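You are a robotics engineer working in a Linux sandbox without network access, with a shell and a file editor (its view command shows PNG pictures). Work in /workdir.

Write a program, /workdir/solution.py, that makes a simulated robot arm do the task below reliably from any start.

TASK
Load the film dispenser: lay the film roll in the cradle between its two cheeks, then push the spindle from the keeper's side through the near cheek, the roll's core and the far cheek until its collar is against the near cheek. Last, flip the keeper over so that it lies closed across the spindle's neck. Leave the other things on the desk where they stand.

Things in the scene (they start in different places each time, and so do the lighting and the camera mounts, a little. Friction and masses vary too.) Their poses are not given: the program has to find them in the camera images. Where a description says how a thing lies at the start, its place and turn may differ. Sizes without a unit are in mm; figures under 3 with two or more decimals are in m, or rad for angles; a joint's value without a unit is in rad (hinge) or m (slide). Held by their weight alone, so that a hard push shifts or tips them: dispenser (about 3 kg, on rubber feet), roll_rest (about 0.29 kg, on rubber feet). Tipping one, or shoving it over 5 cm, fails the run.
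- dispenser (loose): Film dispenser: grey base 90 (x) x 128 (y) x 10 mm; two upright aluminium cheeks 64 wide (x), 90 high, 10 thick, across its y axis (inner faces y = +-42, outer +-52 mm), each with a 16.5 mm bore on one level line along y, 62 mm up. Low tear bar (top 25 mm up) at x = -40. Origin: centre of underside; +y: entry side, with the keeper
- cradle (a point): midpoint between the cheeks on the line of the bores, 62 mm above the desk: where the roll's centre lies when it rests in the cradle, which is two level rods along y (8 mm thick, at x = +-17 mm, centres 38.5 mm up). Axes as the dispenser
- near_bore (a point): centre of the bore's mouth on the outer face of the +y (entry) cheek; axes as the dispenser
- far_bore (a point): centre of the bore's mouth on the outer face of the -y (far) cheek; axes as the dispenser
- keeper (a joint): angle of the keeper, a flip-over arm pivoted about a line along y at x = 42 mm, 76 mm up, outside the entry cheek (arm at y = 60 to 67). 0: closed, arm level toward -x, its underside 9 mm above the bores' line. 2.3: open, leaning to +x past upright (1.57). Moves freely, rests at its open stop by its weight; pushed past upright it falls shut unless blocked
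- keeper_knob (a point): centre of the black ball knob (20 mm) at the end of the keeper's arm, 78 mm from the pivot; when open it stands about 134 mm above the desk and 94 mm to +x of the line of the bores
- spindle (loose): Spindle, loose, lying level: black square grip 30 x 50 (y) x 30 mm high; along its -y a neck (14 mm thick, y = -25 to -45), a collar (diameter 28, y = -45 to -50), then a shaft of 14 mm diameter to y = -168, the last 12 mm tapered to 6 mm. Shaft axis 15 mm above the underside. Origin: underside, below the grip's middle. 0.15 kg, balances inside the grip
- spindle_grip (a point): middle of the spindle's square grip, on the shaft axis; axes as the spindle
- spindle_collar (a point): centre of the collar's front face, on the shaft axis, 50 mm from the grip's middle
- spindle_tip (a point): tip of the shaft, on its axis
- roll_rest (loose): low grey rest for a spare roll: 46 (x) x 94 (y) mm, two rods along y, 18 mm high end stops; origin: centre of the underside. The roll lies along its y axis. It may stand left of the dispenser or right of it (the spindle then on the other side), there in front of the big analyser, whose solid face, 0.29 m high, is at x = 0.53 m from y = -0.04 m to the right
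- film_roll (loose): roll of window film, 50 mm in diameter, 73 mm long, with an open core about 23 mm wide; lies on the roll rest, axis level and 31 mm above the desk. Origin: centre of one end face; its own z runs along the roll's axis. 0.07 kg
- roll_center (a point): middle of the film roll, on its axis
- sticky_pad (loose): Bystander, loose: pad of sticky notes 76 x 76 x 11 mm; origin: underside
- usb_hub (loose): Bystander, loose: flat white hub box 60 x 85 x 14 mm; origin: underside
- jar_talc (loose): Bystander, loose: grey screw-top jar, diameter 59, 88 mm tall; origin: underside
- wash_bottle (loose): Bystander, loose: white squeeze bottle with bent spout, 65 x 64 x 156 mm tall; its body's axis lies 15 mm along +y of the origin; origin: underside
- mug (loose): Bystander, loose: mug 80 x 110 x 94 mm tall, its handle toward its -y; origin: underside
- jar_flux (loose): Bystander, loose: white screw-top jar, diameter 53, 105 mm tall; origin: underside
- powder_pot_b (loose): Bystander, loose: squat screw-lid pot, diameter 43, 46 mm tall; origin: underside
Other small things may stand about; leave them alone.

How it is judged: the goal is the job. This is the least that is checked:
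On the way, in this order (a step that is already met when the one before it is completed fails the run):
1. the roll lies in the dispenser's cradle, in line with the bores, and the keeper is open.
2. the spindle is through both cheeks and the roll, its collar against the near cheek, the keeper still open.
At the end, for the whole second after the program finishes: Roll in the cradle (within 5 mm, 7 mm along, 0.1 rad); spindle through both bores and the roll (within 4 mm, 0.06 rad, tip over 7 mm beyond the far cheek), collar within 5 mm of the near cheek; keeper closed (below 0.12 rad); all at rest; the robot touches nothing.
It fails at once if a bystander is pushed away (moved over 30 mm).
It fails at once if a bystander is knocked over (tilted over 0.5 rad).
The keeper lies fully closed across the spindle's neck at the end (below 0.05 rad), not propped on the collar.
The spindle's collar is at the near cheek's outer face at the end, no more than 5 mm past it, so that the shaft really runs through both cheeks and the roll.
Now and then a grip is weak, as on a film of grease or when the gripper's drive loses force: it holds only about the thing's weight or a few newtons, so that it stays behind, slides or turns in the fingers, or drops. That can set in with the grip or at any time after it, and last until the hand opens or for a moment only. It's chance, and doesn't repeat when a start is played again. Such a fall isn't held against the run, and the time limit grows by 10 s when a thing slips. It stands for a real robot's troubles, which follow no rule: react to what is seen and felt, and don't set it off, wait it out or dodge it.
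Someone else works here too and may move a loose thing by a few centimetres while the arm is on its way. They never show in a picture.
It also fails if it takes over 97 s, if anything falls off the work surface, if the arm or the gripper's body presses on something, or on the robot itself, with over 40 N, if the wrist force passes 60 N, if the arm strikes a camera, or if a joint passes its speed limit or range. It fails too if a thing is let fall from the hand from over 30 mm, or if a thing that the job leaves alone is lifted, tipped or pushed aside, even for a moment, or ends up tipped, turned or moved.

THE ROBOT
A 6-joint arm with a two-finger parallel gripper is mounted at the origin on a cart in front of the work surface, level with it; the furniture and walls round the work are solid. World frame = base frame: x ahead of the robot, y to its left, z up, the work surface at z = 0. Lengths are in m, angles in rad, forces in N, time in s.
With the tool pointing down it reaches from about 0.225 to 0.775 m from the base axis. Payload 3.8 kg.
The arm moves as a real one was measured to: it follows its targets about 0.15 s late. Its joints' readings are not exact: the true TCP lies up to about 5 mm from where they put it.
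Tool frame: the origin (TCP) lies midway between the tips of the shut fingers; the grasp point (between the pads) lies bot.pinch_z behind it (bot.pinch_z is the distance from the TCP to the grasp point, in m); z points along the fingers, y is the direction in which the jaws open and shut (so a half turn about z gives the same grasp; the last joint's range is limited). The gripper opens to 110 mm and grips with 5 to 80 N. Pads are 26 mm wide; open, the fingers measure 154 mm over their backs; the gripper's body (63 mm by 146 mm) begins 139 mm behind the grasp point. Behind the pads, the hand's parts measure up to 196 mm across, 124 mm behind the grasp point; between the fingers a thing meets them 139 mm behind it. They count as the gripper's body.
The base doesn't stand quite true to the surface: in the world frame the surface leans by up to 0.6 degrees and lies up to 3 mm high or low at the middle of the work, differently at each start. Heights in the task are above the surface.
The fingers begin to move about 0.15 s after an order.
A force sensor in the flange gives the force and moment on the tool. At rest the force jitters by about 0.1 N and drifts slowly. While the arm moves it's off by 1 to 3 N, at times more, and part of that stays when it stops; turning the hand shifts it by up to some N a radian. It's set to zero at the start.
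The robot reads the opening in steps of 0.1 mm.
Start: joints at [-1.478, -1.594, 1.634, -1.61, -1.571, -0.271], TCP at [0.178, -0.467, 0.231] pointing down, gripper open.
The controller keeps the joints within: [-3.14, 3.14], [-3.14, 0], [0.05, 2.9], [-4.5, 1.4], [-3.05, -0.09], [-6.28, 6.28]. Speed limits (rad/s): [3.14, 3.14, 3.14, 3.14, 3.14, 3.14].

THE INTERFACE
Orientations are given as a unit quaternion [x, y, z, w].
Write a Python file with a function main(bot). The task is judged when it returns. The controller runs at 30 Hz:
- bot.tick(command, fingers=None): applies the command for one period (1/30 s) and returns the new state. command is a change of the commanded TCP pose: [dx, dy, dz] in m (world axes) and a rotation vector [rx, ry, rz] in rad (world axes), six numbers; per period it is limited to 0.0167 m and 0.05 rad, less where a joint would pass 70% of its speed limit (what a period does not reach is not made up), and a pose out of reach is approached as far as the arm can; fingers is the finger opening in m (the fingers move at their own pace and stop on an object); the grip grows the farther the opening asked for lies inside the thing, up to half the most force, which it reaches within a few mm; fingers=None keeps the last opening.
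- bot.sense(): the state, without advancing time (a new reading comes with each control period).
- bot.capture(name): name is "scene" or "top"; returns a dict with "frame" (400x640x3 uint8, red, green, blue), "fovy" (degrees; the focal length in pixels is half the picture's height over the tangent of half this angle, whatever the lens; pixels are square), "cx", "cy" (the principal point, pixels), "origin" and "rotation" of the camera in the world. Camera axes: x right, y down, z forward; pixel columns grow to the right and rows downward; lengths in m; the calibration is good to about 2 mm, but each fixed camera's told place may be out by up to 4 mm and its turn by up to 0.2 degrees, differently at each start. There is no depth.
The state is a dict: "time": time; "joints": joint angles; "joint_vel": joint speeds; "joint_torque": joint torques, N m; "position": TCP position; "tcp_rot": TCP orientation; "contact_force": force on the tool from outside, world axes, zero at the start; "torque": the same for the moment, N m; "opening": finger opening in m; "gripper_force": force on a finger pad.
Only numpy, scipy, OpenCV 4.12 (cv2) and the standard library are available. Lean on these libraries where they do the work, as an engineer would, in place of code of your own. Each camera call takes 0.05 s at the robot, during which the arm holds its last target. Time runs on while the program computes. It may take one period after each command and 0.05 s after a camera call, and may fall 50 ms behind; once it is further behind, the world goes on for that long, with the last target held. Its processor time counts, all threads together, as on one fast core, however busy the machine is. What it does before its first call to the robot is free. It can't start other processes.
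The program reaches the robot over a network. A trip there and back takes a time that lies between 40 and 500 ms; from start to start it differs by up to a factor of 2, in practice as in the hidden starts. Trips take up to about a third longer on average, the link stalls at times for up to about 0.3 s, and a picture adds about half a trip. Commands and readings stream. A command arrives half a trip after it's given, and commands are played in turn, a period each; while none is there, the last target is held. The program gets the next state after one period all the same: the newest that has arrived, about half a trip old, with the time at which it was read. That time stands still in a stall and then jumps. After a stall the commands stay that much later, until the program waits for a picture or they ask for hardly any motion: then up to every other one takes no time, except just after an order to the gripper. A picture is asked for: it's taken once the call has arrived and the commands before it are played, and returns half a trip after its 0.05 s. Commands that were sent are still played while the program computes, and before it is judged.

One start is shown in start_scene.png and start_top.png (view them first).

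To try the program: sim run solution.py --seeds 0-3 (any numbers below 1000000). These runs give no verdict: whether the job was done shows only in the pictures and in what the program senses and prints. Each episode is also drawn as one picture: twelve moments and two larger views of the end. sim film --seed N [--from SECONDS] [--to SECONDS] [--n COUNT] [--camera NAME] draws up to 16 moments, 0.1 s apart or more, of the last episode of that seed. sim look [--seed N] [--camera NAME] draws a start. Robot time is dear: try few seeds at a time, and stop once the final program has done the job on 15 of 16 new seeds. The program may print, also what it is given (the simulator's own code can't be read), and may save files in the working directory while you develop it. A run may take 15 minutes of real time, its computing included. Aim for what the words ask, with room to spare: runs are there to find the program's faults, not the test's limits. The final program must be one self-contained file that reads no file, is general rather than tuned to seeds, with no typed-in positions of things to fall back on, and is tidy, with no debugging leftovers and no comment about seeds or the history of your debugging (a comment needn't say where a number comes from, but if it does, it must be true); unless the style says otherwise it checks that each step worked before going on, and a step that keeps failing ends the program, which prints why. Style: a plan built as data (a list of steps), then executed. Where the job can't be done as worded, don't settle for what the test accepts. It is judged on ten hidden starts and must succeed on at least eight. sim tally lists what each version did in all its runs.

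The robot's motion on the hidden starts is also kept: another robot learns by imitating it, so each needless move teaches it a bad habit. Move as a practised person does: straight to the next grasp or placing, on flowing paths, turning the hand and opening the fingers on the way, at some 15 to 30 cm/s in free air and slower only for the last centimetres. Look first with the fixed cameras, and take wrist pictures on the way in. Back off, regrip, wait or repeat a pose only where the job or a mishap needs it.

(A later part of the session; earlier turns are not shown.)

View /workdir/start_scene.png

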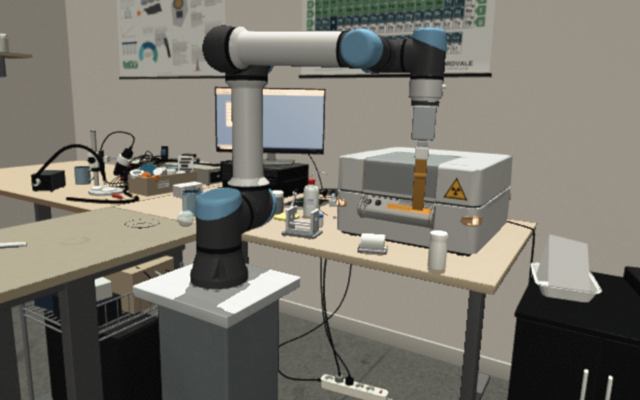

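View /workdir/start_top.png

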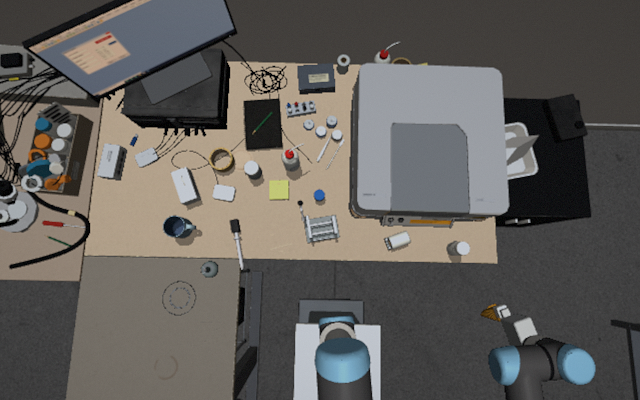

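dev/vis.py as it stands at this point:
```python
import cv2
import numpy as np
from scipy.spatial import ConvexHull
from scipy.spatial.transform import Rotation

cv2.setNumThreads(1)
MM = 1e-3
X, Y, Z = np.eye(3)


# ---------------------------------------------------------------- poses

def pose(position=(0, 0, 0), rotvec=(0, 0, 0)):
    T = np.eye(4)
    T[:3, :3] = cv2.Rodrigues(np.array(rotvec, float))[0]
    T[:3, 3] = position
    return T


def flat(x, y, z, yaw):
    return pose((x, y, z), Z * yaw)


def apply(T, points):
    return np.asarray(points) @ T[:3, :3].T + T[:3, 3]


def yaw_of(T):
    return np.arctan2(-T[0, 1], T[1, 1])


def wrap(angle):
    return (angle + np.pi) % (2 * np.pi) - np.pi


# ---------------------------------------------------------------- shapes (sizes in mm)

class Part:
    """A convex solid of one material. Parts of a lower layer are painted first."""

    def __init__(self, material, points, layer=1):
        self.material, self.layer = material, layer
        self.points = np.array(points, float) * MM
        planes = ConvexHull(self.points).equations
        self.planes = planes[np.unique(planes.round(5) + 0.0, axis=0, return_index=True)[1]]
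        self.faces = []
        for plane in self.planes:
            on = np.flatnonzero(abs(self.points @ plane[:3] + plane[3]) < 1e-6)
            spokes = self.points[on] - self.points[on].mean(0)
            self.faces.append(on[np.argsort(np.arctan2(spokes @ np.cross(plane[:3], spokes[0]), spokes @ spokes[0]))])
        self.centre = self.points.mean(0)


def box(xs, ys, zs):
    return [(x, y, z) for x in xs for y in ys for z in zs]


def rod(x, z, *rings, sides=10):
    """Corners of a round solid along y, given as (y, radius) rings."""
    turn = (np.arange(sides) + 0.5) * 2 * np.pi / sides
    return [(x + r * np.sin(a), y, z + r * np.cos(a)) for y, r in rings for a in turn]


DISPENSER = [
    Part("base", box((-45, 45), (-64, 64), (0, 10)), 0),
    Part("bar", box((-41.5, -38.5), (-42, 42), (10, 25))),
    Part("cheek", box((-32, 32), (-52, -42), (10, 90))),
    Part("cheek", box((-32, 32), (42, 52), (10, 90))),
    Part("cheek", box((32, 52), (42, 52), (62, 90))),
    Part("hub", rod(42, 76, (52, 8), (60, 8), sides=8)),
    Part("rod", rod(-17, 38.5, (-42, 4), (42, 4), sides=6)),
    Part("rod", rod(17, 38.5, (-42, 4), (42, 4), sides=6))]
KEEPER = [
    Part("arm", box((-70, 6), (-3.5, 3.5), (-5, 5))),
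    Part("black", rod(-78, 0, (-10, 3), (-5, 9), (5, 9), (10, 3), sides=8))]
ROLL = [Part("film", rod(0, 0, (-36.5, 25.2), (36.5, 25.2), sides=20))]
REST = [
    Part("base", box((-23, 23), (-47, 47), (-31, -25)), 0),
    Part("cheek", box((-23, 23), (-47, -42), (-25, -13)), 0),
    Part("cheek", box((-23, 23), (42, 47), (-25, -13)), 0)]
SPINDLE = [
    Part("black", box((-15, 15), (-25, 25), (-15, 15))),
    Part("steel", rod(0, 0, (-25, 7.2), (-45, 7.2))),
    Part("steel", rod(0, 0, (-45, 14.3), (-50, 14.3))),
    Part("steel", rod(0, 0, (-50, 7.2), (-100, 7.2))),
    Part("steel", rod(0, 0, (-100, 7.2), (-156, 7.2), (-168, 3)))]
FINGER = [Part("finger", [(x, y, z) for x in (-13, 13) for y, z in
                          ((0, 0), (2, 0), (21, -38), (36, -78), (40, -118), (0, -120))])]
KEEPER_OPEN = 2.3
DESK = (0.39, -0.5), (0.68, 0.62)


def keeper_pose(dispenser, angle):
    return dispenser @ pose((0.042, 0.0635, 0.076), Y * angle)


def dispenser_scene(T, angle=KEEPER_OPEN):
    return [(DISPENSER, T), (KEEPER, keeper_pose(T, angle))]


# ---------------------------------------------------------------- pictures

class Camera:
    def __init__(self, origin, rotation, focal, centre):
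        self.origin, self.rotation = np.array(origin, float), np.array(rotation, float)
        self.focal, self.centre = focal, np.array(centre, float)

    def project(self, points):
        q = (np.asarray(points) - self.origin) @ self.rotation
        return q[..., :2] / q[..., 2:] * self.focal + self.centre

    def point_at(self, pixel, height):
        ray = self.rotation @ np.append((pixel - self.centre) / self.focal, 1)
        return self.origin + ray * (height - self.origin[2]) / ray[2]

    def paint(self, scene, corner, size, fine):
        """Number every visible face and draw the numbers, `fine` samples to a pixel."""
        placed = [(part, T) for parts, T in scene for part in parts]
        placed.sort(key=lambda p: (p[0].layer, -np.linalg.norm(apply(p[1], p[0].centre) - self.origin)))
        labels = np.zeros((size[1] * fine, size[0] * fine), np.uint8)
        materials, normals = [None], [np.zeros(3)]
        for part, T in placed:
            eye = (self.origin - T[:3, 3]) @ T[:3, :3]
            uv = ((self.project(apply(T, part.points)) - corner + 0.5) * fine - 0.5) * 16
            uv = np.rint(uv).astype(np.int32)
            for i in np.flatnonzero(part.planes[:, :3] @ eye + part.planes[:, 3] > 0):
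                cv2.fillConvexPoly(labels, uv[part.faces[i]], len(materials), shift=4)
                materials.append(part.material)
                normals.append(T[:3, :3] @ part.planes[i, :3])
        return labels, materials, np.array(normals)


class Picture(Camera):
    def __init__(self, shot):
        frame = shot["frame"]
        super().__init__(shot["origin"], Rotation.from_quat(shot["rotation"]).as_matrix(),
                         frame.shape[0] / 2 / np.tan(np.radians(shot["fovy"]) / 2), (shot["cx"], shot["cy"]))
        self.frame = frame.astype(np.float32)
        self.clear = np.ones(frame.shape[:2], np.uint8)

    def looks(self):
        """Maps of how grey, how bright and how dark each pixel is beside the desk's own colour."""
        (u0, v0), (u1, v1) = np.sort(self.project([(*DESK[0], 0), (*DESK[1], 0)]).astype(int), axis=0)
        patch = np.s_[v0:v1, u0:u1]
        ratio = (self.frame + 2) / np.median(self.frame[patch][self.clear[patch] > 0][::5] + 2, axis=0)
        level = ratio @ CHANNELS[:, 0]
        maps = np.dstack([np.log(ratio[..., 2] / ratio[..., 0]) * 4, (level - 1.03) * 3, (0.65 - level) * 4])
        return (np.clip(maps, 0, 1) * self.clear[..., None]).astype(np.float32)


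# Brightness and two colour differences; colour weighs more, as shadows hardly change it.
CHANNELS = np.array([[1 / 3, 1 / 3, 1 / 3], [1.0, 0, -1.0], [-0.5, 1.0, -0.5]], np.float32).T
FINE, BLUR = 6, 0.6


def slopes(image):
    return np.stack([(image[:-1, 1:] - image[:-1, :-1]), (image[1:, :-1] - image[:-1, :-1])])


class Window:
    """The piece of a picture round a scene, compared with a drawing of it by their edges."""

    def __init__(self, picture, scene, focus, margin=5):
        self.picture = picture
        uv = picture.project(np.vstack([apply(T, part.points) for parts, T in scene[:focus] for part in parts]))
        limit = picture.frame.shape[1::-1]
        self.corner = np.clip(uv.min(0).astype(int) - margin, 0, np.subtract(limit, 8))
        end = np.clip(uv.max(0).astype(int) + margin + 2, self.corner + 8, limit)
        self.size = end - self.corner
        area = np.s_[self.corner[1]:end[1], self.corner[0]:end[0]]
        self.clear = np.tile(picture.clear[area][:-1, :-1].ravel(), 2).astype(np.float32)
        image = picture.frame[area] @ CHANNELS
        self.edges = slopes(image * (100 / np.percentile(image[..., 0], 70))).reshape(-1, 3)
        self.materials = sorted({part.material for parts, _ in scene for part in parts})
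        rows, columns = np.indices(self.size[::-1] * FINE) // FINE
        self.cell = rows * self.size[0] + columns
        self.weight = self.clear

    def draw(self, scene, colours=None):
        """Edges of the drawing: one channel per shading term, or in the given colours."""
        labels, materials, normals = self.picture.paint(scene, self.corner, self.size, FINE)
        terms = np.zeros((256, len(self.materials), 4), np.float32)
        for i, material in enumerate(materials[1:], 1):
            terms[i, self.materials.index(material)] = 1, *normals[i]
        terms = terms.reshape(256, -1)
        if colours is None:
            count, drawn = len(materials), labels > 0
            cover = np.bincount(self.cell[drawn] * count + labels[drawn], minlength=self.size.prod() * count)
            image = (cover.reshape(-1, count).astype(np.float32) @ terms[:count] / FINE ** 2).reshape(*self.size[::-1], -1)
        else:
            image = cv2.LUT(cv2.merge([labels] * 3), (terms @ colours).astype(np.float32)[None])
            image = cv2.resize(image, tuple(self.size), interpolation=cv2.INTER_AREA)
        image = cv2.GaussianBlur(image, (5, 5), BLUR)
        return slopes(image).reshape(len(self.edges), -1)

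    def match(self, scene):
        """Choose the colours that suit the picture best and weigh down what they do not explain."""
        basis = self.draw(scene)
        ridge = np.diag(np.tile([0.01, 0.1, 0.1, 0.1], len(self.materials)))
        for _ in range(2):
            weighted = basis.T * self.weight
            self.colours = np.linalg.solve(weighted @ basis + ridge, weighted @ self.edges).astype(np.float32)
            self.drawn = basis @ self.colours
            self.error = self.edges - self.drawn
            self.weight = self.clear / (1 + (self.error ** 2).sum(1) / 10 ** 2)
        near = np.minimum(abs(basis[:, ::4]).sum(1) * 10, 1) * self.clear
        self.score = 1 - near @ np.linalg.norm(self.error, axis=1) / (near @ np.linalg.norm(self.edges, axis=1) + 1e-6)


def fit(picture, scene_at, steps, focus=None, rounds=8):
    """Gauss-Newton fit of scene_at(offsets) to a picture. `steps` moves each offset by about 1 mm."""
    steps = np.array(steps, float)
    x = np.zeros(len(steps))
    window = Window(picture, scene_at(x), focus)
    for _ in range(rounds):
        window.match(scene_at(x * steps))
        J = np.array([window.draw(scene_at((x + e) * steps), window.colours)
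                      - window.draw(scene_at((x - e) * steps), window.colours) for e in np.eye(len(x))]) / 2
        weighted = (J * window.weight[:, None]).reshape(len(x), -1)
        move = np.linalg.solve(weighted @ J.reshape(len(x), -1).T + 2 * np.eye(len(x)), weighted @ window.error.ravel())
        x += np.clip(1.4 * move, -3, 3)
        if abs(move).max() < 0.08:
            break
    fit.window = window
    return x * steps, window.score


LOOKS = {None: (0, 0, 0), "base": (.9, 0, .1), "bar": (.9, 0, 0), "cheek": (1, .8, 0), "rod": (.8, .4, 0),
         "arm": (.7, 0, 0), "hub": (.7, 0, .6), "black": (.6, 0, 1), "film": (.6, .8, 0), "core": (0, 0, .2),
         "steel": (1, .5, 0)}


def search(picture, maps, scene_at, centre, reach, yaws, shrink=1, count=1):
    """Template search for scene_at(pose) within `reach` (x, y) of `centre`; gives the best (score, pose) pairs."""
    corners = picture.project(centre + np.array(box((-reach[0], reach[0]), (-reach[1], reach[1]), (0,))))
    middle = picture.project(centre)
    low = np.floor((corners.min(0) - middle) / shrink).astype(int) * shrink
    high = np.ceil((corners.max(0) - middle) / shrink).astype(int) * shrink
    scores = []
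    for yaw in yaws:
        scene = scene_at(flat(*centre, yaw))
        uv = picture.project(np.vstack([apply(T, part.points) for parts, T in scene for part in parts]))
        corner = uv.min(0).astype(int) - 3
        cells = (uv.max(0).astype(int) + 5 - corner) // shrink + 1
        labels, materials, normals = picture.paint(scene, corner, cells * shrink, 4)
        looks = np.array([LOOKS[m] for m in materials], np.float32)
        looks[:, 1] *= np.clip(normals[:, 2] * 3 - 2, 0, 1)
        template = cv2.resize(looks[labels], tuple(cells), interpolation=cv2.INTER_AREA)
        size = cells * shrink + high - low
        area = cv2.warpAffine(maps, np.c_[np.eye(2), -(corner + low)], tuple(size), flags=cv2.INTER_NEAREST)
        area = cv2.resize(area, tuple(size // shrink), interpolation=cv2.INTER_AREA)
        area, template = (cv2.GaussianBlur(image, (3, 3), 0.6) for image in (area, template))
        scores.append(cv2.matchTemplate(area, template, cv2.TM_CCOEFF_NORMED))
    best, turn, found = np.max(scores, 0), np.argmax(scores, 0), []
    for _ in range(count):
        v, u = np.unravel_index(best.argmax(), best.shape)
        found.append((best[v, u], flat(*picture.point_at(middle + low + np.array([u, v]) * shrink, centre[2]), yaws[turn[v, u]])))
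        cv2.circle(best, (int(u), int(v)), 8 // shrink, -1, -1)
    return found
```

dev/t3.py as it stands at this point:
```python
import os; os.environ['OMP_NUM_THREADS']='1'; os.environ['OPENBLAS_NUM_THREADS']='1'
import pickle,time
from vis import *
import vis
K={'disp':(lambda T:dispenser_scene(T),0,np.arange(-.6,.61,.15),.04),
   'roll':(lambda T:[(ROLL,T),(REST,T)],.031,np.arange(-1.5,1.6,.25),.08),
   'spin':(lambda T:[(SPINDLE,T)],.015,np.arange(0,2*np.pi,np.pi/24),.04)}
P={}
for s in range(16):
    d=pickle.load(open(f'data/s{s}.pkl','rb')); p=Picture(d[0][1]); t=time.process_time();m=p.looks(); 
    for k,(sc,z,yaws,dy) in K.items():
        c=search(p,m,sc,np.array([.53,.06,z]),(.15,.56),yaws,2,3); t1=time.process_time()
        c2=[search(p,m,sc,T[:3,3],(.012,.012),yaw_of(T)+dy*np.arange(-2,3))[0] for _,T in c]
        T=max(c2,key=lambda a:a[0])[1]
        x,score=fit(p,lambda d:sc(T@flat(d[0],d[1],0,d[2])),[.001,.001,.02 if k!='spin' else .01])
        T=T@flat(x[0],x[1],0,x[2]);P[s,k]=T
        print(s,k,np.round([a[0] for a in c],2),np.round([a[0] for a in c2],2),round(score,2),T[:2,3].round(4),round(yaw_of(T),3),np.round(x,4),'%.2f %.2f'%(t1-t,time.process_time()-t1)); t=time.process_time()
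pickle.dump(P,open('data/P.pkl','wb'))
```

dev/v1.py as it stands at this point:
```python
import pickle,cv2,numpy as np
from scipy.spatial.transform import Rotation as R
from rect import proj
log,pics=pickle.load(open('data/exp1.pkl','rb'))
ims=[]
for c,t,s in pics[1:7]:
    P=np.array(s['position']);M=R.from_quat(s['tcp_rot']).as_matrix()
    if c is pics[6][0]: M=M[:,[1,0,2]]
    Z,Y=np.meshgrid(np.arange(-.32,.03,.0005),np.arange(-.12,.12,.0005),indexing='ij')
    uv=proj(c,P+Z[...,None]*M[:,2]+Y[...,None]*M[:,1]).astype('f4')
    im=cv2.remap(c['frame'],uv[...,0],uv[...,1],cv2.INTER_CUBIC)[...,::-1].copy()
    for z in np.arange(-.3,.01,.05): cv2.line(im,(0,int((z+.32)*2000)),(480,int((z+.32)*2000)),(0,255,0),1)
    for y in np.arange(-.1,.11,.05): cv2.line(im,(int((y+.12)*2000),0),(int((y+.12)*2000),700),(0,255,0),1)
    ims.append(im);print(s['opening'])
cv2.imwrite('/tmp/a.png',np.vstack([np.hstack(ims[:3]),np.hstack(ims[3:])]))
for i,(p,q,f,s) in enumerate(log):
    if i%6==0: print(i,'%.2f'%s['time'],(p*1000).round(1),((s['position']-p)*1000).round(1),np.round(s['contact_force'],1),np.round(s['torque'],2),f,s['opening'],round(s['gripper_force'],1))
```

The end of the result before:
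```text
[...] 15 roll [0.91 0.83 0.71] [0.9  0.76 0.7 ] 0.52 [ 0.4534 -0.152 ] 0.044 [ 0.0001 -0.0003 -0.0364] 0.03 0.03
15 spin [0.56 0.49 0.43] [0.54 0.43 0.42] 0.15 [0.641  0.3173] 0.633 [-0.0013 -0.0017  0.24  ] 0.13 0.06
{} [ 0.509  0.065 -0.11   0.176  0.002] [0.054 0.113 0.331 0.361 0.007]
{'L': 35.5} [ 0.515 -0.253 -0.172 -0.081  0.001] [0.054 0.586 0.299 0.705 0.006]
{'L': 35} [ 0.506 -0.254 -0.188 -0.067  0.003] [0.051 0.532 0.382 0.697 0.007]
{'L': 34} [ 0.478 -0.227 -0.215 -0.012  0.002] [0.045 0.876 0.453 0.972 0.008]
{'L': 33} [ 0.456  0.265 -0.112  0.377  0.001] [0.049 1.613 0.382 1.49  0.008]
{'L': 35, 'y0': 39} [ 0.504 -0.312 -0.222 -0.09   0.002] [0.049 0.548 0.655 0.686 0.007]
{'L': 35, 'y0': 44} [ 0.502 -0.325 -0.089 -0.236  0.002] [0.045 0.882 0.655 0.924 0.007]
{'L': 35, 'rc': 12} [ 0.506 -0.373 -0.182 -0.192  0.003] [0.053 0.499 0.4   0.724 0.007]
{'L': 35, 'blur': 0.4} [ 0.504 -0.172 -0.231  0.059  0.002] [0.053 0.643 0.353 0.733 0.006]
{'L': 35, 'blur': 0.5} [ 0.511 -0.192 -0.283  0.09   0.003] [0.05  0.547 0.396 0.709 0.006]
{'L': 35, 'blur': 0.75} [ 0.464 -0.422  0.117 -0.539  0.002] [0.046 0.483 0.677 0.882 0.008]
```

```bash
cd /workdir; python3 - <<'E'
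s=open('dev/vis.py').read()
a=s.index('ROLL = ');b=s.index('SPINDLE = ')
s=s[:a]+'''ROLL = [
    Part("film", rod(0, 0, (-36, 25.2), (36, 25.2), sides=20)),
    Part("core", rod(0, 0, (-36.5, 14), (-35.8, 14))),
    Part("core", rod(0, 0, (36.5, 14), (35.8, 14)))]
REST = [
    Part("base", box((-23, 23), (-47, 47), (-31, -25)), -2),
    Part("rod", rod(-16, -23, (-42, 3), (42, 3), sides=6), -1),
    Part("rod", rod(16, -23, (-42, 3), (42, 3), sides=6), -1),
    Part("bar", box((-23, 23), (-47, -42), (-25, -13)), 0),
    Part("bar", box((-23, 23), (42, 47), (-25, -13)), 0)]
'''+s[b:]
s=s.replace('FINE, BLUR = 6, 0.6','FINE, BLUR = 6, 0.55').replace('"black": (.6, 0, 1)','"black": (.4, 0, .7)').replace('"steel": (1, .5, 0)','"steel": (1, .3, 0)')
open('dev/vis.py','w').write(s)
s=open('dev/t3.py').read()
s=s.replace("        c=search(p,m","        m=cv2.morphologyEx(m0,cv2.MORPH_TOPHAT,np.ones(({'disp':31,'roll':19,'spin':13}[k],)*2,'u1'))\n        c=search(p,m").replace("m=p.looks()","m0=p.looks()")
s=s.replace("        print(s,k","        if k=='roll':\n            w=fit.window; pr=[]\n            for y in range(-10,11,2): w.weight=w.clear; w.match(sc(T@flat(0,y/1e3,0,0))); pr.append(w.score)\n            print('     ',np.round(pr,2))\n        if k!='disp': print(s,k")
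open('dev/t3.py','w').write(s)
E
python3 dev/t3.py
```

```text
      [0.19 0.21 0.21 0.25 0.39 0.44 0.34 0.23 0.19 0.19 0.16]
0 roll [0.9  0.85 0.79] [0.96 0.76 0.75] 0.44 [0.5685 0.3726] -0.117 [-0.0018  0.0013  0.0532] 0.15 0.07
0 spin [0.92 0.65 0.53] [0.91 0.8  0.73] 0.59 [ 0.4727 -0.1514] 0.109 [ 0.0005  0.0015 -0.0223] 0.14 0.04
      [0.21 0.22 0.23 0.3  0.34 0.42 0.32 0.25 0.18 0.17 0.17]
1 roll [0.96 0.82 0.8 ] [0.97 0.75 0.76] 0.42 [ 0.4715 -0.0109] 0.28 [-0.0016  0.0015 -0.0501] 0.14 0.07
1 spin [0.9  0.64 0.62] [0.9  0.56 0.8 ] 0.54 [0.523  0.4931] -0.098 [-0.0013 -0.0021 -0.0068] 0.14 0.05
      [0.19 0.2  0.21 0.31 0.41 0.51 0.42 0.27 0.27 0.26 0.24]
2 roll [0.86 0.84 0.79] [0.78 0.92 0.75] 0.5 [0.5124 0.409 ] -0.039 [-0.001   0.0001  0.0509] 0.16 0.06
2 spin [0.89 0.62 0.61] [0.88 0.74 0.77] 0.53 [ 0.4459 -0.103 ] -0.266 [-0.0016  0.0005 -0.0037] 0.15 0.05
      [0.22 0.23 0.32 0.39 0.48 0.53 0.38 0.3  0.28 0.27 0.26]
3 roll [0.96 0.85 0.78] [0.96 0.77 0.75] 0.53 [ 0.4377 -0.0499] -0.052 [ 0.0009 -0.001   0.0281] 0.16 0.05
3 spin [0.88 0.58 0.55] [0.88 0.79 0.52] 0.48 [0.5363 0.3316] -2.773 [ 0.0001 -0.0031  0.0154] 0.14 0.07
      [0.23 0.27 0.28 0.25 0.41 0.42 0.49 0.43 0.32 0.3  0.3 ]
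4 roll [0.96 0.87 0.8 ] [0.94 0.8  0.75] 0.41 [ 0.4339 -0.0306] -0.044 [0.0006 0.0001 0.0359] 0.16 0.06
4 spin [0.91 0.55 0.55] [0.92 0.75 0.79] 0.6 [0.4552 0.264 ] 3.04 [ 0.0013 -0.0001 -0.0105] 0.14 0.04
      [0.19 0.23 0.29 0.32 0.48 0.57 0.42 0.27 0.23 0.27 0.22]
5 roll [0.92 0.88 0.74] [0.92 0.79 0.7 ] 0.57 [ 0.482  -0.1343] -0.064 [-0.0018  0.0007  0.0164] 0.14 0.06
5 spin [0.9  0.64 0.61] [0.9  0.74 0.6 ] 0.53 [0.4298 0.3527] 1.24 [ 0.0012 -0.0027 -0.0178] 0.14 0.05
      [0.3  0.28 0.3  0.38 0.49 0.56 0.39 0.28 0.27 0.26 0.22]
6 roll [0.91 0.86 0.81] [0.95 0.77 0.76] 0.55 [0.4947 0.4449] -0.382 [ 0.001  -0.0012 -0.0418] 0.18 0.05
6 spin [0.85 0.62 0.6 ] [0.84 0.55 0.72] 0.6 [ 0.4312 -0.2985] 2.505 [ 0.0039 -0.0021 -0.0219] 0.14 0.06
      [0.28 0.27 0.21 0.3  0.42 0.54 0.44 0.33 0.34 0.24 0.2 ]
7 roll [0.95 0.86 0.73] [0.96 0.76 0.7 ] 0.54 [0.4893 0.3176] -0.186 [ 0.0004  0.0015 -0.0164] 0.15 0.06
7 spin [0.72 0.52 0.52] [0.73 0.63 0.43] 0.6 [ 0.4892 -0.1854] 2.831 [-0.0005 -0.0029 -0.0083] 0.14 0.06
      [0.26 0.31 0.32 0.35 0.47 0.56 0.44 0.29 0.27 0.31 0.29]
8 roll [0.95 0.87 0.81] [0.94 0.78 0.75] 0.55 [ 0.4769 -0.2223] -0.255 [ 0.0007 -0.     -0.0048] 0.16 0.06
8 spin [0.85 0.61 0.59] [0.87 0.75 0.84] 0.58 [0.4706 0.3957] -0.585 [ 0.0014 -0.0002 -0.0105] 0.14 0.05
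      [0.29 0.24 0.28 0.35 0.49 0.56 0.38 0.26 0.24 0.24 0.2 ]
9 roll [0.91 0.83 0.78] [0.95 0.77 0.75] 0.56 [0.5017 0.4855] -0.39 [-0.0013  0.0008  0.0303] 0.14 0.06
9 spin [0.8  0.57 0.55] [0.81 0.76 0.67] 0.52 [ 0.4434 -0.1192] -0.427 [ 0.0011 -0.0008 -0.0343] 0.14 0.09
      [0.29 0.31 0.26 0.33 0.46 0.58 0.47 0.28 0.27 0.25 0.24]
10 roll [0.89 0.83 0.8 ] [0.97 0.72 0.76] 0.58 [0.5434 0.3905] -0.018 [0.0003 0.0011 0.0623] 0.18 0.06
10 spin [0.9  0.6  0.58] [0.91 0.51 0.76] 0.57 [ 0.4218 -0.3141] -3.122 [ 0.     -0.0008  0.0195] 0.14 0.04
      [0.17 0.2  0.2  0.24 0.4  0.46 0.36 0.24 0.18 0.18 0.16]
11 roll [0.89 0.83 0.81] [0.9  0.75 0.75] 0.46 [ 0.4806 -0.1513] 0.121 [-0.0025 -0.0004  0.0307] 0.16 0.07
11 spin [0.84 0.57 0.56] [0.85 0.7  0.77] 0.51 [0.537  0.2966] -1.37 [ 0.0009  0.0015 -0.0103] 0.14 0.05
      [0.28 0.3  0.28 0.31 0.44 0.57 0.46 0.31 0.28 0.27 0.24]
12 roll [0.92 0.86 0.77] [0.97 0.76 0.74] 0.56 [0.5315 0.3909] -0.309 [-0.002   0.0007  0.0206] 0.16 0.06
12 spin [0.86 0.57 0.54] [0.86 0.59 0.77] 0.59 [ 0.4854 -0.3955] -2.485 [-0.0015  0.0021  0.0024] 0.17 0.08
      [0.24 0.26 0.33 0.37 0.44 0.55 0.41 0.25 0.19 0.25 0.19]
13 roll [0.95 0.84 0.77] [0.94 0.76 0.74] 0.55 [ 0.481  -0.1734] -0.336 [ 0.0013  0.0002 -0.0058] 0.17 0.07
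13 spin [0.89 0.64 0.62] [0.88 0.54 0.79] 0.65 [0.5525 0.2921] -0.868 [-0.0013 -0.001   0.0084] 0.18 0.05
      [0.18 0.21 0.19 0.24 0.35 0.44 0.36 0.23 0.21 0.21 0.2 ]
14 roll [0.88 0.85 0.76] [0.94 0.75 0.72] 0.44 [0.4633 0.4348] 0.118 [ 0.0039  0.0007 -0.0523] 0.18 0.09
14 spin [0.87 0.59 0.56] [0.9  0.49 0.77] 0.56 [ 0.4637 -0.3376] -3.141 [-0.0002  0.0009  0.0008] 0.16 0.04
      [0.21 0.25 0.3  0.34 0.44 0.57 0.42 0.25 0.19 0.25 0.24]
15 roll [0.92 0.86 0.77] [0.94 0.78 0.72] 0.57 [ 0.4534 -0.1519] 0.046 [ 0.     -0.0002 -0.0337] 0.17 0.05
15 spin [0.81 0.59 0.57] [0.82 0.71 0.48] 0.65 [0.6423 0.32  ] -2.229 [ 0.0015 -0.0028 -0.0038] 0.13 0.06
```

```bash
cd /workdir; python3 - <<'E'
s=open('dev/vis.py').read()
s=s.replace('''KEEPER_OPEN = 2.3''','''MOUNT = [Part("mount", box((-14.5, 14.5), (12, 43), (-143, -118)))]
BODY = [Part("body", box((-31.5, 31.5), (-73, 73), (-233, -158)))]
KEEPER_OPEN = 2.3''')
s=s.replace('''

# ---------------------------------------------------------------- pictures
''','''

def hand_scene(T, opening):
    jaws = [T @ pose(rotvec=Z * turn) @ pose(Y * opening / 2) for turn in (0, np.pi)]
    return [(parts, jaw) for parts in (FINGER, MOUNT) for jaw in jaws] + [(BODY, T)]


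def corners(scene):
    return np.vstack([apply(T, part.points) for parts, T in scene for part in parts])


def arm_limbs(T):
    """The arm as (end, end, radius) capsules for the TCP pose T."""
    tool = T[:3, 2]
    wrist = T[:3, 3] - 0.345 * tool
    heading = np.arctan2(wrist[1], wrist[0]) - np.arcsin(min(0.133 / np.hypot(*wrist[:2]), 1))
    left = np.array([-np.sin(heading), np.cos(heading), 0])
    outward = np.cross(tool, left)
    outward /= np.linalg.norm(outward)
    knuckle = wrist - 0.1 * outward
    shoulder = 0.1625 * Z
    span = knuckle - 0.133 * left - shoulder
    length = np.linalg.norm(span)
    along = (length ** 2 + 0.425 ** 2 - 0.392 ** 2) / (2 * length)
    elbow = shoulder + (along * span + np.sqrt(max(0.425 ** 2 - along ** 2, 0)) * np.cross(span, left)) / length
    return [(wrist + 0.085 * tool, wrist - 0.03 * tool, 0.044), (wrist, knuckle, 0.044),
            (knuckle + 0.03 * left, knuckle - 0.16 * left, 0.048), (shoulder + span, elbow, 0.05),
            (elbow - 0.02 * left, elbow + 0.17 * left, 0.066), (elbow + 0.138 * left, shoulder + 0.138 * left, 0.062),
            (shoulder, shoulder + 0.17 * left, 0.068), (0.02 * Z, 0.19 * Z, 0.072)]


# ---------------------------------------------------------------- pictures
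''')
s=s.replace("np.vstack([apply(T, part.points) for parts, T in scene[:focus] for part in parts])","corners(scene[:focus])")
s=s.replace("picture.project(np.vstack([apply(T, part.points) for parts, T in scene for part in parts]))","picture.project(corners(scene))")
s=s.replace("    corners = picture.project(centre","    bounds = picture.project(centre").replace("corners.min(0)","bounds.min(0)").replace("corners.max(0)","bounds.max(0)")
s=s.replace('''    def __init__(self, shot):''','''    def __init__(self, shot, hand, opening):''')
s=s.replace('''        self.clear = np.ones(frame.shape[:2], np.uint8)
''','''        self.clear, self.clear_of_arm = self.unhidden(hand, opening)

    def unhidden(self, hand, opening):
        """Masks of what the whole robot, and the arm without the hand, leave to be seen."""
        clear = np.ones(self.frame.shape[:2], np.uint8)
        for *ends, radius in arm_limbs(hand):
            depth = ((np.array(ends) - self.origin) @ self.rotation[:, 2]).min()
            cv2.line(clear, *np.rint(self.project(ends)).astype(int).tolist(), 0, int(2 * radius * self.focal / depth) + 2)
        clear_of_arm = clear.copy()
        for piece in hand_scene(hand, opening):
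            outline = cv2.convexHull(np.rint(self.project(corners([piece]))).astype(np.int32))
            cv2.fillConvexPoly(clear, outline, 0)
            cv2.polylines(clear, [outline], True, 0, 3)
        return clear, clear_of_arm

    def shows(self, points, clear=None):
        """The share of the points that the robot does not hide."""
        clear = self.clear if clear is None else clear
        u, v = np.clip(np.rint(self.project(points)).astype(int), 0, np.subtract(clear.shape[::-1], 1)).T
        return clear[v, u].mean()
''')
s=s.replace("def __init__(self, picture, scene, focus, margin=5):","def __init__(self, picture, scene, focus=None, with_hand=False, margin=5):")
s=s.replace("np.tile(picture.clear[area]","np.tile((picture.clear_of_arm if with_hand else picture.clear)[area]")
s=s.replace("focus=None, rounds=8","focus=None, with_hand=False, rounds=8").replace("scene_at(x), focus)","scene_at(x), focus, with_hand)")
s=s.replace("    fit.window = window\n","")
open('dev/vis.py','w').write(s)
E
cat > dev/rest.py <<'E'


class Kind:
    """How to look for one kind of thing: its drawing, height, possible turns and width in pixels."""

    def __init__(self, scene_at, height, turns, step, width):
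        self.scene_at, self.height, self.width = scene_at, height, width
        self.yaws, self.step = np.arange(-turns, turns, step), step


THE_DISPENSER = Kind(dispenser_scene, 0.0, 0.75, 0.15, 31)
ROLL_ON_REST = Kind(lambda T: [(ROLL, T), (REST, T)], 0.031, np.pi / 2, np.pi / 12, 19)
THE_SPINDLE = Kind(lambda T: [(SPINDLE, T)], 0.015, np.pi, np.pi / 24, 13)


def refine(picture, scene_at, T, focus=None):
    d, score = fit(picture, lambda d: scene_at(T @ flat(d[0], d[1], 0, d[2])), (MM, MM, 0.015), focus)
    return T @ flat(d[0], d[1], 0, d[2]), score


def locate(picture, kind, near=None):
    maps = cv2.morphologyEx(picture.looks(), cv2.MORPH_TOPHAT, np.ones((kind.width, kind.width), np.uint8))
    if near is None:
        centre, reach, yaws = np.mean(DESK, 0), np.ptp(DESK, axis=0) / 2, kind.yaws
    else:
        centre, reach, yaws = near[:2, 3], (0.06, 0.06), yaw_of(near) + kind.step * np.arange(-4, 5)
    found = []
    for rough, T in search(picture, maps, kind.scene_at, np.append(centre, kind.height), reach, yaws, 2, 3 if near is None else 1):
        likeness, T = search(picture, maps, kind.scene_at, T[:3, 3], (0.012, 0.012), yaw_of(T) + kind.step / 3 * np.arange(-2, 3))[0]
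        found.append((likeness + rough, likeness, T))
    _, likeness, T = max(found, key=lambda f: f[0])
    T, score = max((refine(picture, kind.scene_at, T @ pose(Y * y)) for y in (-0.002, 0.002)), key=lambda f: f[1])
    print("   located", T[:3, 3].round(4), round(yaw_of(T), 3), round(likeness, 2), round(score, 2), picture.shows(corners(kind.scene_at(T))))
    return T


# ---------------------------------------------------------------- the arm

RATE = 30
FAST, TURN = 0.28, 1.3


def shifted(T, offset):
    return pose(offset) @ T


def leaned(T, rotvec):
    """T turned about its own origin by a rotation given in world axes."""
    return pose(T[:3, 3], rotvec) @ pose(-T[:3, 3]) @ T


def turn_between(A, B):
    return Rotation.from_matrix(B[:3, :3] @ A[:3, :3].T).as_rotvec()


def flowing(start, legs, blend=0.4):
    """Poses, one a period, along (pose, speed) legs, with start, corners and stop rounded off."""
    poses, times = [start], [0]
    for T, speed in legs:
        times.append(times[-1] + max(np.linalg.norm(T[:3, 3] - poses[-1][:3, 3]) / speed,
                                     np.linalg.norm(turn_between(poses[-1], T)) / TURN, 1e-3))
        poses.append(T)
    poses = np.array(poses)
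    window = np.hanning(int(blend * RATE) + 3)[1:-1]
    t = np.clip(np.arange(1 - len(window), np.ceil(times[-1] * RATE) + len(window)) / RATE, 0, times[-1])
    quats = Slerp(times, Rotation.from_matrix(poses[:, :3, :3]))(t).as_quat()
    quats[1:] *= np.cumprod(np.sign((quats[1:] * quats[:-1]).sum(1)))[:, None]
    tracks = [np.interp(t, times, p) for p in poses[:, :3, 3].T] + list(quats.T)
    tracks = np.array([np.convolve(track, window / window.sum(), "valid") for track in tracks]).T[1:]
    path = np.tile(np.eye(4), (len(tracks), 1, 1))
    path[:, :3, 3], path[:, :3, :3] = tracks[:, :3], Rotation.from_quat(tracks[:, 3:]).as_matrix()
    return path


class Arm:
    def __init__(self, bot):
        self.bot = bot
        self.state = bot.sense()
        self.target = self.measured()
        self.fingers = self.state["opening"]

    def measured(self):
        return pose(self.state["position"], Rotation.from_quat(self.state["tcp_rot"]).as_rotvec())

    def tick(self, T=None):
        T = self.target if T is None else T
        self.state = self.bot.tick(np.r_[T[:3, 3] - self.target[:3, 3], turn_between(self.target, T)], self.fingers)
        self.target = T

    def wait(self, seconds):
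        for _ in range(round(seconds * RATE)):
            self.tick()

    def move(self, legs, fingers=None, blend=0.4):
        if fingers is not None:
            self.fingers = fingers
        for T in flowing(self.target, legs, blend):
            self.tick(T)

    def look(self, *cameras):
        self.wait(0.2)
        pictures = [Picture(self.bot.capture(name), self.target, self.fingers) for name in cameras]
        self.state = self.bot.sense()
        return pictures


# ---------------------------------------------------------------- the job

DOWN = pose(rotvec=np.array([1, 1, 0]) * np.pi / 2 ** 0.5)     # fingers down, jaws along x
ANALYSER_X, ANALYSER_Y, ANALYSER_Z = 0.53, -0.04, 0.29


def clearance(scene):
    """Least distance, taken axis by axis, from a scene to the analyser."""
    x, y, z = corners(scene).T
    return np.maximum.reduce([ANALYSER_X - x, y - ANALYSER_Y, z - ANALYSER_Z]).min()


def choose_grasp(thing, along, depth, opening, pitch):
    """Hand pose in the thing's frame: as near `pitch` and upright as the analyser allows."""
    options = [(p, r) for p in np.arange(-0.35, 0.36, 0.05) for r in np.arange(-0.5, 0.51, 0.05)]
    options.sort(key=lambda o: abs(o[0] - pitch) + 3 * abs(o[1]))
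    for p, r in options:
        grasp = pose(Y * along, Y * r) @ pose(rotvec=X * p) @ pose(-Z * depth) @ DOWN
        if clearance(hand_scene(thing @ grasp, opening)) > 0.005:
            break
    print("   grasp", p, r)
    return grasp


def nearer_way_round(thing, grasp, hand):
    return min((grasp, grasp @ pose(rotvec=Z * np.pi)), key=lambda g: np.linalg.norm(turn_between(hand, thing @ g)))


def viewpoint(top, hover, opening, points):
    """The pose nearest `hover` at which the arm leaves the points open to the top camera."""
    for lean, aside in ((0, 0), (0.1, 0.015), (0.2, 0.03), (0.3, 0.05), (0.35, 0.08), (0.4, 0.12)):
        T = shifted(leaned(hover, X * lean), -Y * aside)
        if top.shows(points, top.unhidden(T, opening)[0]) > 0.8:
            break
    print("   view", lean, aside)
    return T


def main(bot):
    arm = Arm(bot)
    top, = [Picture(bot.capture("top"), arm.target, arm.fingers)]
    D, roll, spindle = (locate(top, kind) for kind in (THE_DISPENSER, ROLL_ON_REST, THE_SPINDLE))

    def handfit(top, extra=lambda T: []):
        d, score = fit(top, lambda d: (lambda T: hand_scene(T, arm.state["opening"]) + extra(T))(shifted(arm.target, (*d, 0))), (MM, MM), with_hand=True, rounds=12)
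        print("   hand", d.round(4), round(score, 2))

    grasp = nearer_way_round(roll, choose_grasp(roll, 0, 0.008, 0.068, 0.3), arm.target)
    view = viewpoint(top, shifted(roll @ grasp, Z * 0.065), 0.068, corners([(ROLL, roll)]))
    via = view.copy(); via[:3, 3] = min(view[0, 3], 0.42), max(view[1, 3] - 0.12, -0.35), 0.19
    arm.move([(via, FAST), (view, 0.22)], 0.068)
    top, _ = arm.look("top", "scene")
    roll = locate(top, ROLL_ON_REST, roll); handfit(top)
    G = roll @ grasp
    arm.move([(shifted(G, Z * 0.04), 0.15), (G, 0.1)])
    arm.fingers = 0.048; arm.wait(0.9); print("grip", arm.state["opening"], arm.state["gripper_force"])
    seat = D @ pose(Z * 0.062)
    place = seat @ nearer_way_round(seat, pose(rotvec=X * 0.3) @ pose(-Z * 0.008) @ DOWN, G)
    view = shifted(place, Z * 0.068 - Y * 0.02)
    up = G.copy(); up[2, 3] = view[2, 3]; up[0, 3] -= 0.02 * (G[1, 3] < 0)
    side = shifted(view, seat[:3, 1] * 0.12 * np.sign(G[1, 3] - D[1, 3]))
    arm.move([(shifted(G, Z * 0.03), 0.12), (up, 0.22), (side, FAST), (view, 0.22)])
    top, _ = arm.look("top", "scene")
    locate(top, THE_DISPENSER, D); handfit(top, lambda T: [(ROLL, T @ np.linalg.inv(place) @ seat)])
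    arm.move([(shifted(place, Z * 0.058), 0.12), (shifted(place, Z * 0.004), 0.06)])
    arm.fingers = 0.066; arm.wait(0.45)
    arm.move([(shifted(place, Z * 0.04), 0.15), (shifted(view, -Y * 0.02), 0.2)])
    top, _ = arm.look("top", "scene"); handfit(top)

    grasp = nearer_way_round(spindle, choose_grasp(spindle, -0.006, 0.005, 0.05, 0), arm.target)
    view = viewpoint(top, shifted(spindle @ grasp, Z * 0.06), 0.05, corners([(SPINDLE, spindle)]))
    via = view.copy(); via[2, 3] = 0.13
    if view[1, 3] < 0: via[0, 3] -= 0.03
    out = shifted(arm.target, seat[:3, 1] * 0.1 * np.sign(view[1, 3] - D[1, 3])); out[0, 3] = min(out[0, 3], 0.44 if view[1, 3] < 0 else 1)
    arm.move([(out, FAST), (via, FAST), (view, 0.2)], 0.05)
    top, _ = arm.look("top", "scene")
    spindle = locate(top, THE_SPINDLE, spindle); handfit(top)
    G = spindle @ grasp
    arm.move([(shifted(G, Z * 0.035), 0.15), (G, 0.08)])
    arm.fingers = 0.028; arm.wait(0.9); print("grip", arm.state["opening"], arm.state["gripper_force"])
    upright = nearer_way_round(np.eye(4), pose(-Y * 0.006) @ pose(-Z * 0.005) @ DOWN, grasp)
    def at(depth): return seat @ pose(Y * (0.052 + 0.168 - depth)) @ upright
    view = leaned(shifted(at(-0.025), Z * 0.02), -seat[:3, 0] * 0.33)
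    turn = wrap(yaw_of(seat) - yaw_of(spindle))
    if G[1, 3] < 0 and turn < -1.7: turn += 2 * np.pi
    a, b = spindle[:3, 3] * [1, 1, 0] + Z * 0.175, apply(seat, Y * 0.245) * [1, 1, 0] + Z * 0.175
    if G[1, 3] < 0: a[0] = min(a[0], 0.43)
    legs = [(flat(*(a + (b - a) * u), yaw_of(spindle) + turn * u) @ upright, FAST) for u in np.linspace(0, 1, 5)]
    arm.move([(shifted(G, Z * 0.03), 0.1)] + legs + [(view, 0.2)])
    print("grip", arm.state["opening"], arm.state["gripper_force"])
    top, _ = arm.look("top", "scene")
    locate(top, THE_DISPENSER, D); handfit(top)
    held = arm.target @ np.linalg.inv(upright)
    d, score = fit(top, lambda d: [(SPINDLE, shifted(held, (*d, 0)))], (MM, MM), rounds=14)
    print("   spindle", d.round(4), round(score, 2))
    seat = shifted(seat, -np.append(d, 0))
    arm.move([(at(-0.015), 0.1), (at(-0.006), 0.05)])
    arm.fingers = 0.029; arm.wait(0.7)
    rest = []
    for _ in range(8):
        arm.tick(); rest.append(np.r_[arm.state["contact_force"], arm.state["torque"]])
    rest = np.mean(rest, 0); depth = -0.006; off = np.zeros(3); f = np.zeros(6); n = 0
    while depth < 0.124:
        f += 0.3 * (np.r_[arm.state["contact_force"], arm.state["torque"]] - rest - f)
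        F, M = f[:3] @ seat[:3, :3], f[3:] @ seat[:3, :3]
        depth += (0.03 if 0.016 < depth < 0.088 else 0.01) / RATE
        off += np.clip((F - np.clip(F, -1, 1)) * 0.0007, -0.002, 0.002) * [1, 0, 1] / RATE
        arm.tick(shifted(at(depth), seat[:3, :3] @ off)); n += 1
        if n % 8 == 0: print("  d %.1f" % (depth * 1e3), F.round(1), M.round(2), (off * 1e3).round(1), round(arm.state["opening"] * 1e3, 1), round(arm.state["gripper_force"], 1))
        if F[1] > 12: break
    arm.wait(0.6); print("  end %.1f" % (depth * 1e3), (arm.state["contact_force"] - rest[:3]) @ seat[:3, :3])
    arm.fingers = 0.05; arm.wait(0.45)
    Dr = seat @ pose(-Z * 0.062)
    def behind(angle, gap=0, y=0.0635, drop=0.014):
        knob = np.array([0.042 - 0.078 * np.cos(angle), y, 0.076 + 0.078 * np.sin(angle)])
        return Dr @ pose(knob + (0.01 + gap - 0.045, 0, -drop)) @ pose(rotvec=Rotation.from_matrix(upright[:3, :3]).as_rotvec())
    arm.move([(shifted(arm.target, Z * 0.045), 0.15), (behind(2.3, 0.012, 0.1), 0.2)], 0.09)
    arm.look("top", "scene")
    arm.move([(behind(2.3, 0.012), 0.12), (behind(2.3), 0.06)] + [(behind(a, drop=0.014 - 0.006 * (2.3 - a)), 0.1) for a in np.arange(2.1, 1.2, -0.2)]
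             + [(shifted(leaned(behind(1.3), X * 0.35), Z * 0.05 - Y * 0.1 - X * 0.02), 0.2)])
    arm.wait(0.3); arm.look("top", "scene")
E
cat > dev/wrap.py <<'E'
import pickle, os, sys, time, numpy as np
src=open('/workdir/solution.py').read(); G={'__name__':'sol'}; exec(compile(src,'solution.py','exec'),G)
class Spy:
    def __init__(s,b): s.b=b; s.log=[]; s.pics=[]; s.pinch_z=b.pinch_z
    def sense(s): return s.b.sense()
    def tick(s,c,f=None): st=s.b.tick(c,f); s.log.append((np.array(c),f,st)); return st
    def capture(s,n): c=s.b.capture(n); s.pics.append((n,c,s.b.sense(),len(s.log))); return c
def main(bot):
    spy=Spy(bot)
    try: G['main'](spy)
    finally:
        o=spy.pics[0][1]['origin']; name='r_%d_%d'%(o[0]*1e4,o[1]*1e4)
        pickle.dump((spy.log,spy.pics),open('/workdir/data/%s.pkl'%name,'wb')); print(name,'t=%.1f'%bot.sense()['time'])
E
sed -i 's/import Rotation$/import Rotation, Slerp/' dev/vis.py; cat dev/vis.py dev/rest.py > solution.py; sim run dev/wrap.py --seeds 1
```

```text
seed 1: stopped at 10.21 s: the arm or the gripper's body pressed on something with over 40 N (gripper body/arm wrist3 on bench_analyser_c5) (10.21 s, 0.51 s of it while the program computed)
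  peaks (forces smoothed over 0.04 s; joint_speed as a share of its limit): {'wrist_N': 41.61, 'joint_speed': 0.34}
  printed:
       located [0.5701 0.0664 0.    ] 0.312 0.91 0.42 1.0
       located [0.5688 0.3725 0.031 ] -0.121 0.96 0.45 1.0
       located [ 0.4726 -0.1514  0.015 ] 0.109 0.89 0.59 1.0
       grasp 0.29999999999999993 -1.1102230246251565e-16
       view 0.3 0.05
       located [0.5686 0.3724 0.031 ] -0.113 0.9 0.41 0.8046875
       hand [-0.0032 -0.0021] 0.23
    grip 0.048106 6.845676443454636
seed 1 drawn, picture: /workdir/pics/film_18_1.png
1 run
```

View /workdir/pics/film_18_1.png

```bash
cd /workdir; ls data; cat > dev/show.py <<'E'
import pickle,sys,glob,os
sys.path.insert(0,'/workdir')
from solution import *
def load(name=None):
    f='data/%s.pkl'%name if name else max(glob.glob('data/r_*'),key=os.path.getmtime)
    return pickle.load(open(f,'rb'))
def pic(e):
    n,c,s,i=e; T=pose(s['position'],Rotation.from_quat(s['tcp_rot']).as_rotvec()); return Picture(c,T,s['opening']),T
if __name__=='__main__':
    log,pics=load(sys.argv[1] if len(sys.argv)>1 else None); ims=[]
    for e in pics[1:]:
        p,T=pic(e); c0=np.clip((p.project(T[:3,3]+[0,-.06,.03])-[80,60]).astype(int),0,[480,280]); a=np.s_[c0[1]:c0[1]+120,c0[0]:c0[0]+160]
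        im=cv2.resize(p.frame[a][...,::-1].astype('u1'),None,fx=3,fy=3,interpolation=cv2.INTER_CUBIC)
        cv2.drawContours(im,cv2.findContours(cv2.resize(p.clear[a],None,fx=3,fy=3,interpolation=0),cv2.RETR_LIST,1)[0],-1,(0,255,0))
        cv2.putText(im,'%.1f'%e[2]['time'],(5,20),0,.6,(0,0,255),2); ims.append(im)
    while len(ims)%4: ims.append(ims[0]*0)
    cv2.imwrite('/tmp/a.png',np.vstack([np.hstack(ims[i:i+4]) for i in range(0,len(ims),4)]))
E
python3 dev/show.py
```

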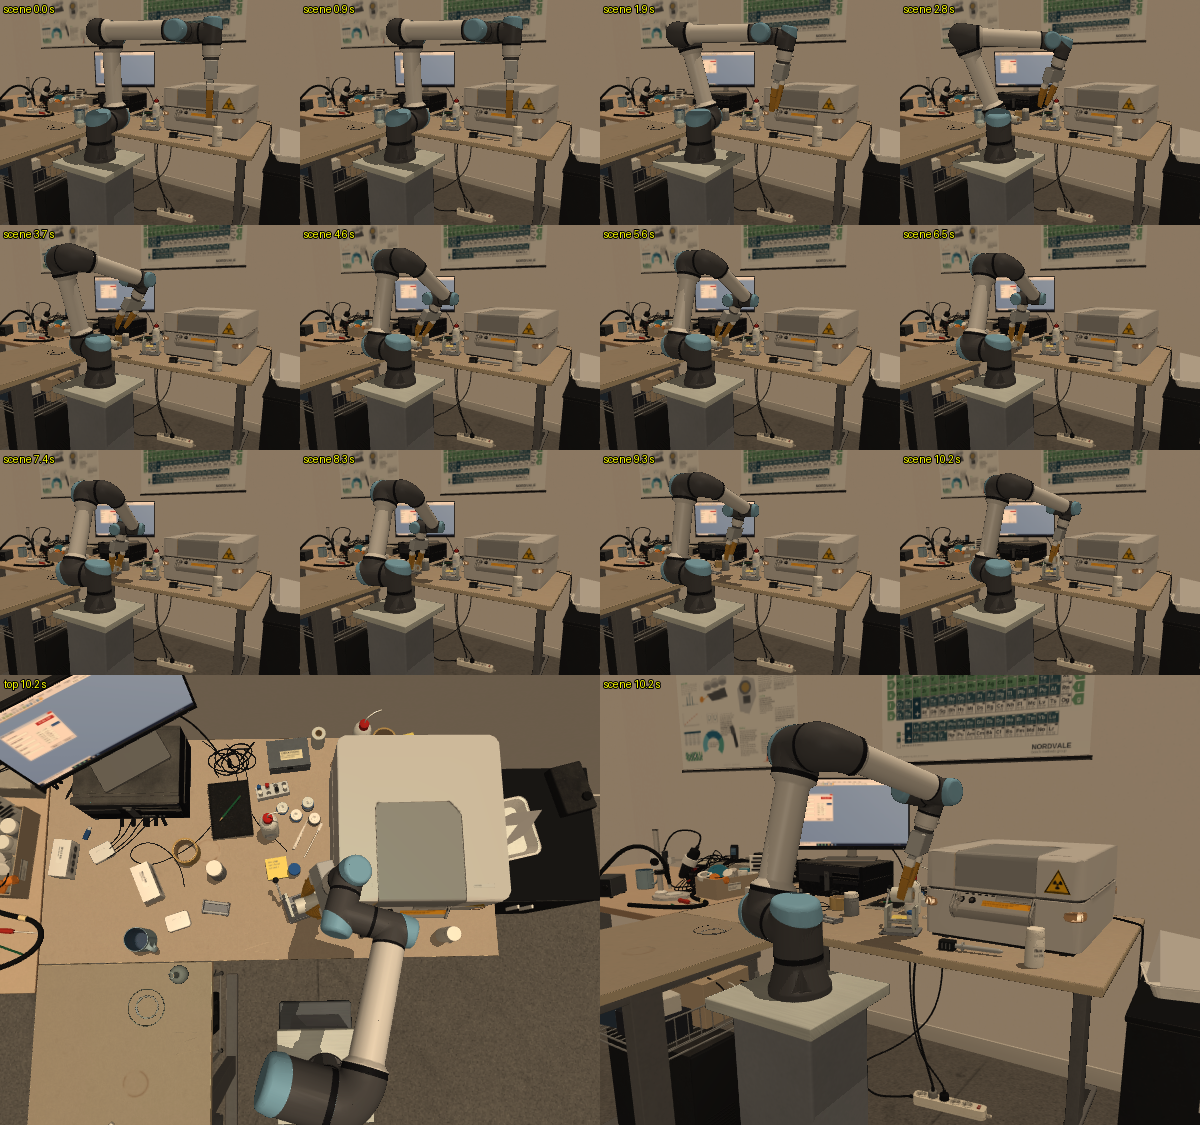

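```text
P.pkl
exp1.pkl
r_4131_892.pkl
s0.pkl
s1.pkl
s10.pkl
s11.pkl
s12.pkl
s13.pkl
s14.pkl
s15.pkl
s2.pkl
s3.pkl
s4.pkl
s5.pkl
s6.pkl
s7.pkl
s8.pkl
s9.pkl
```

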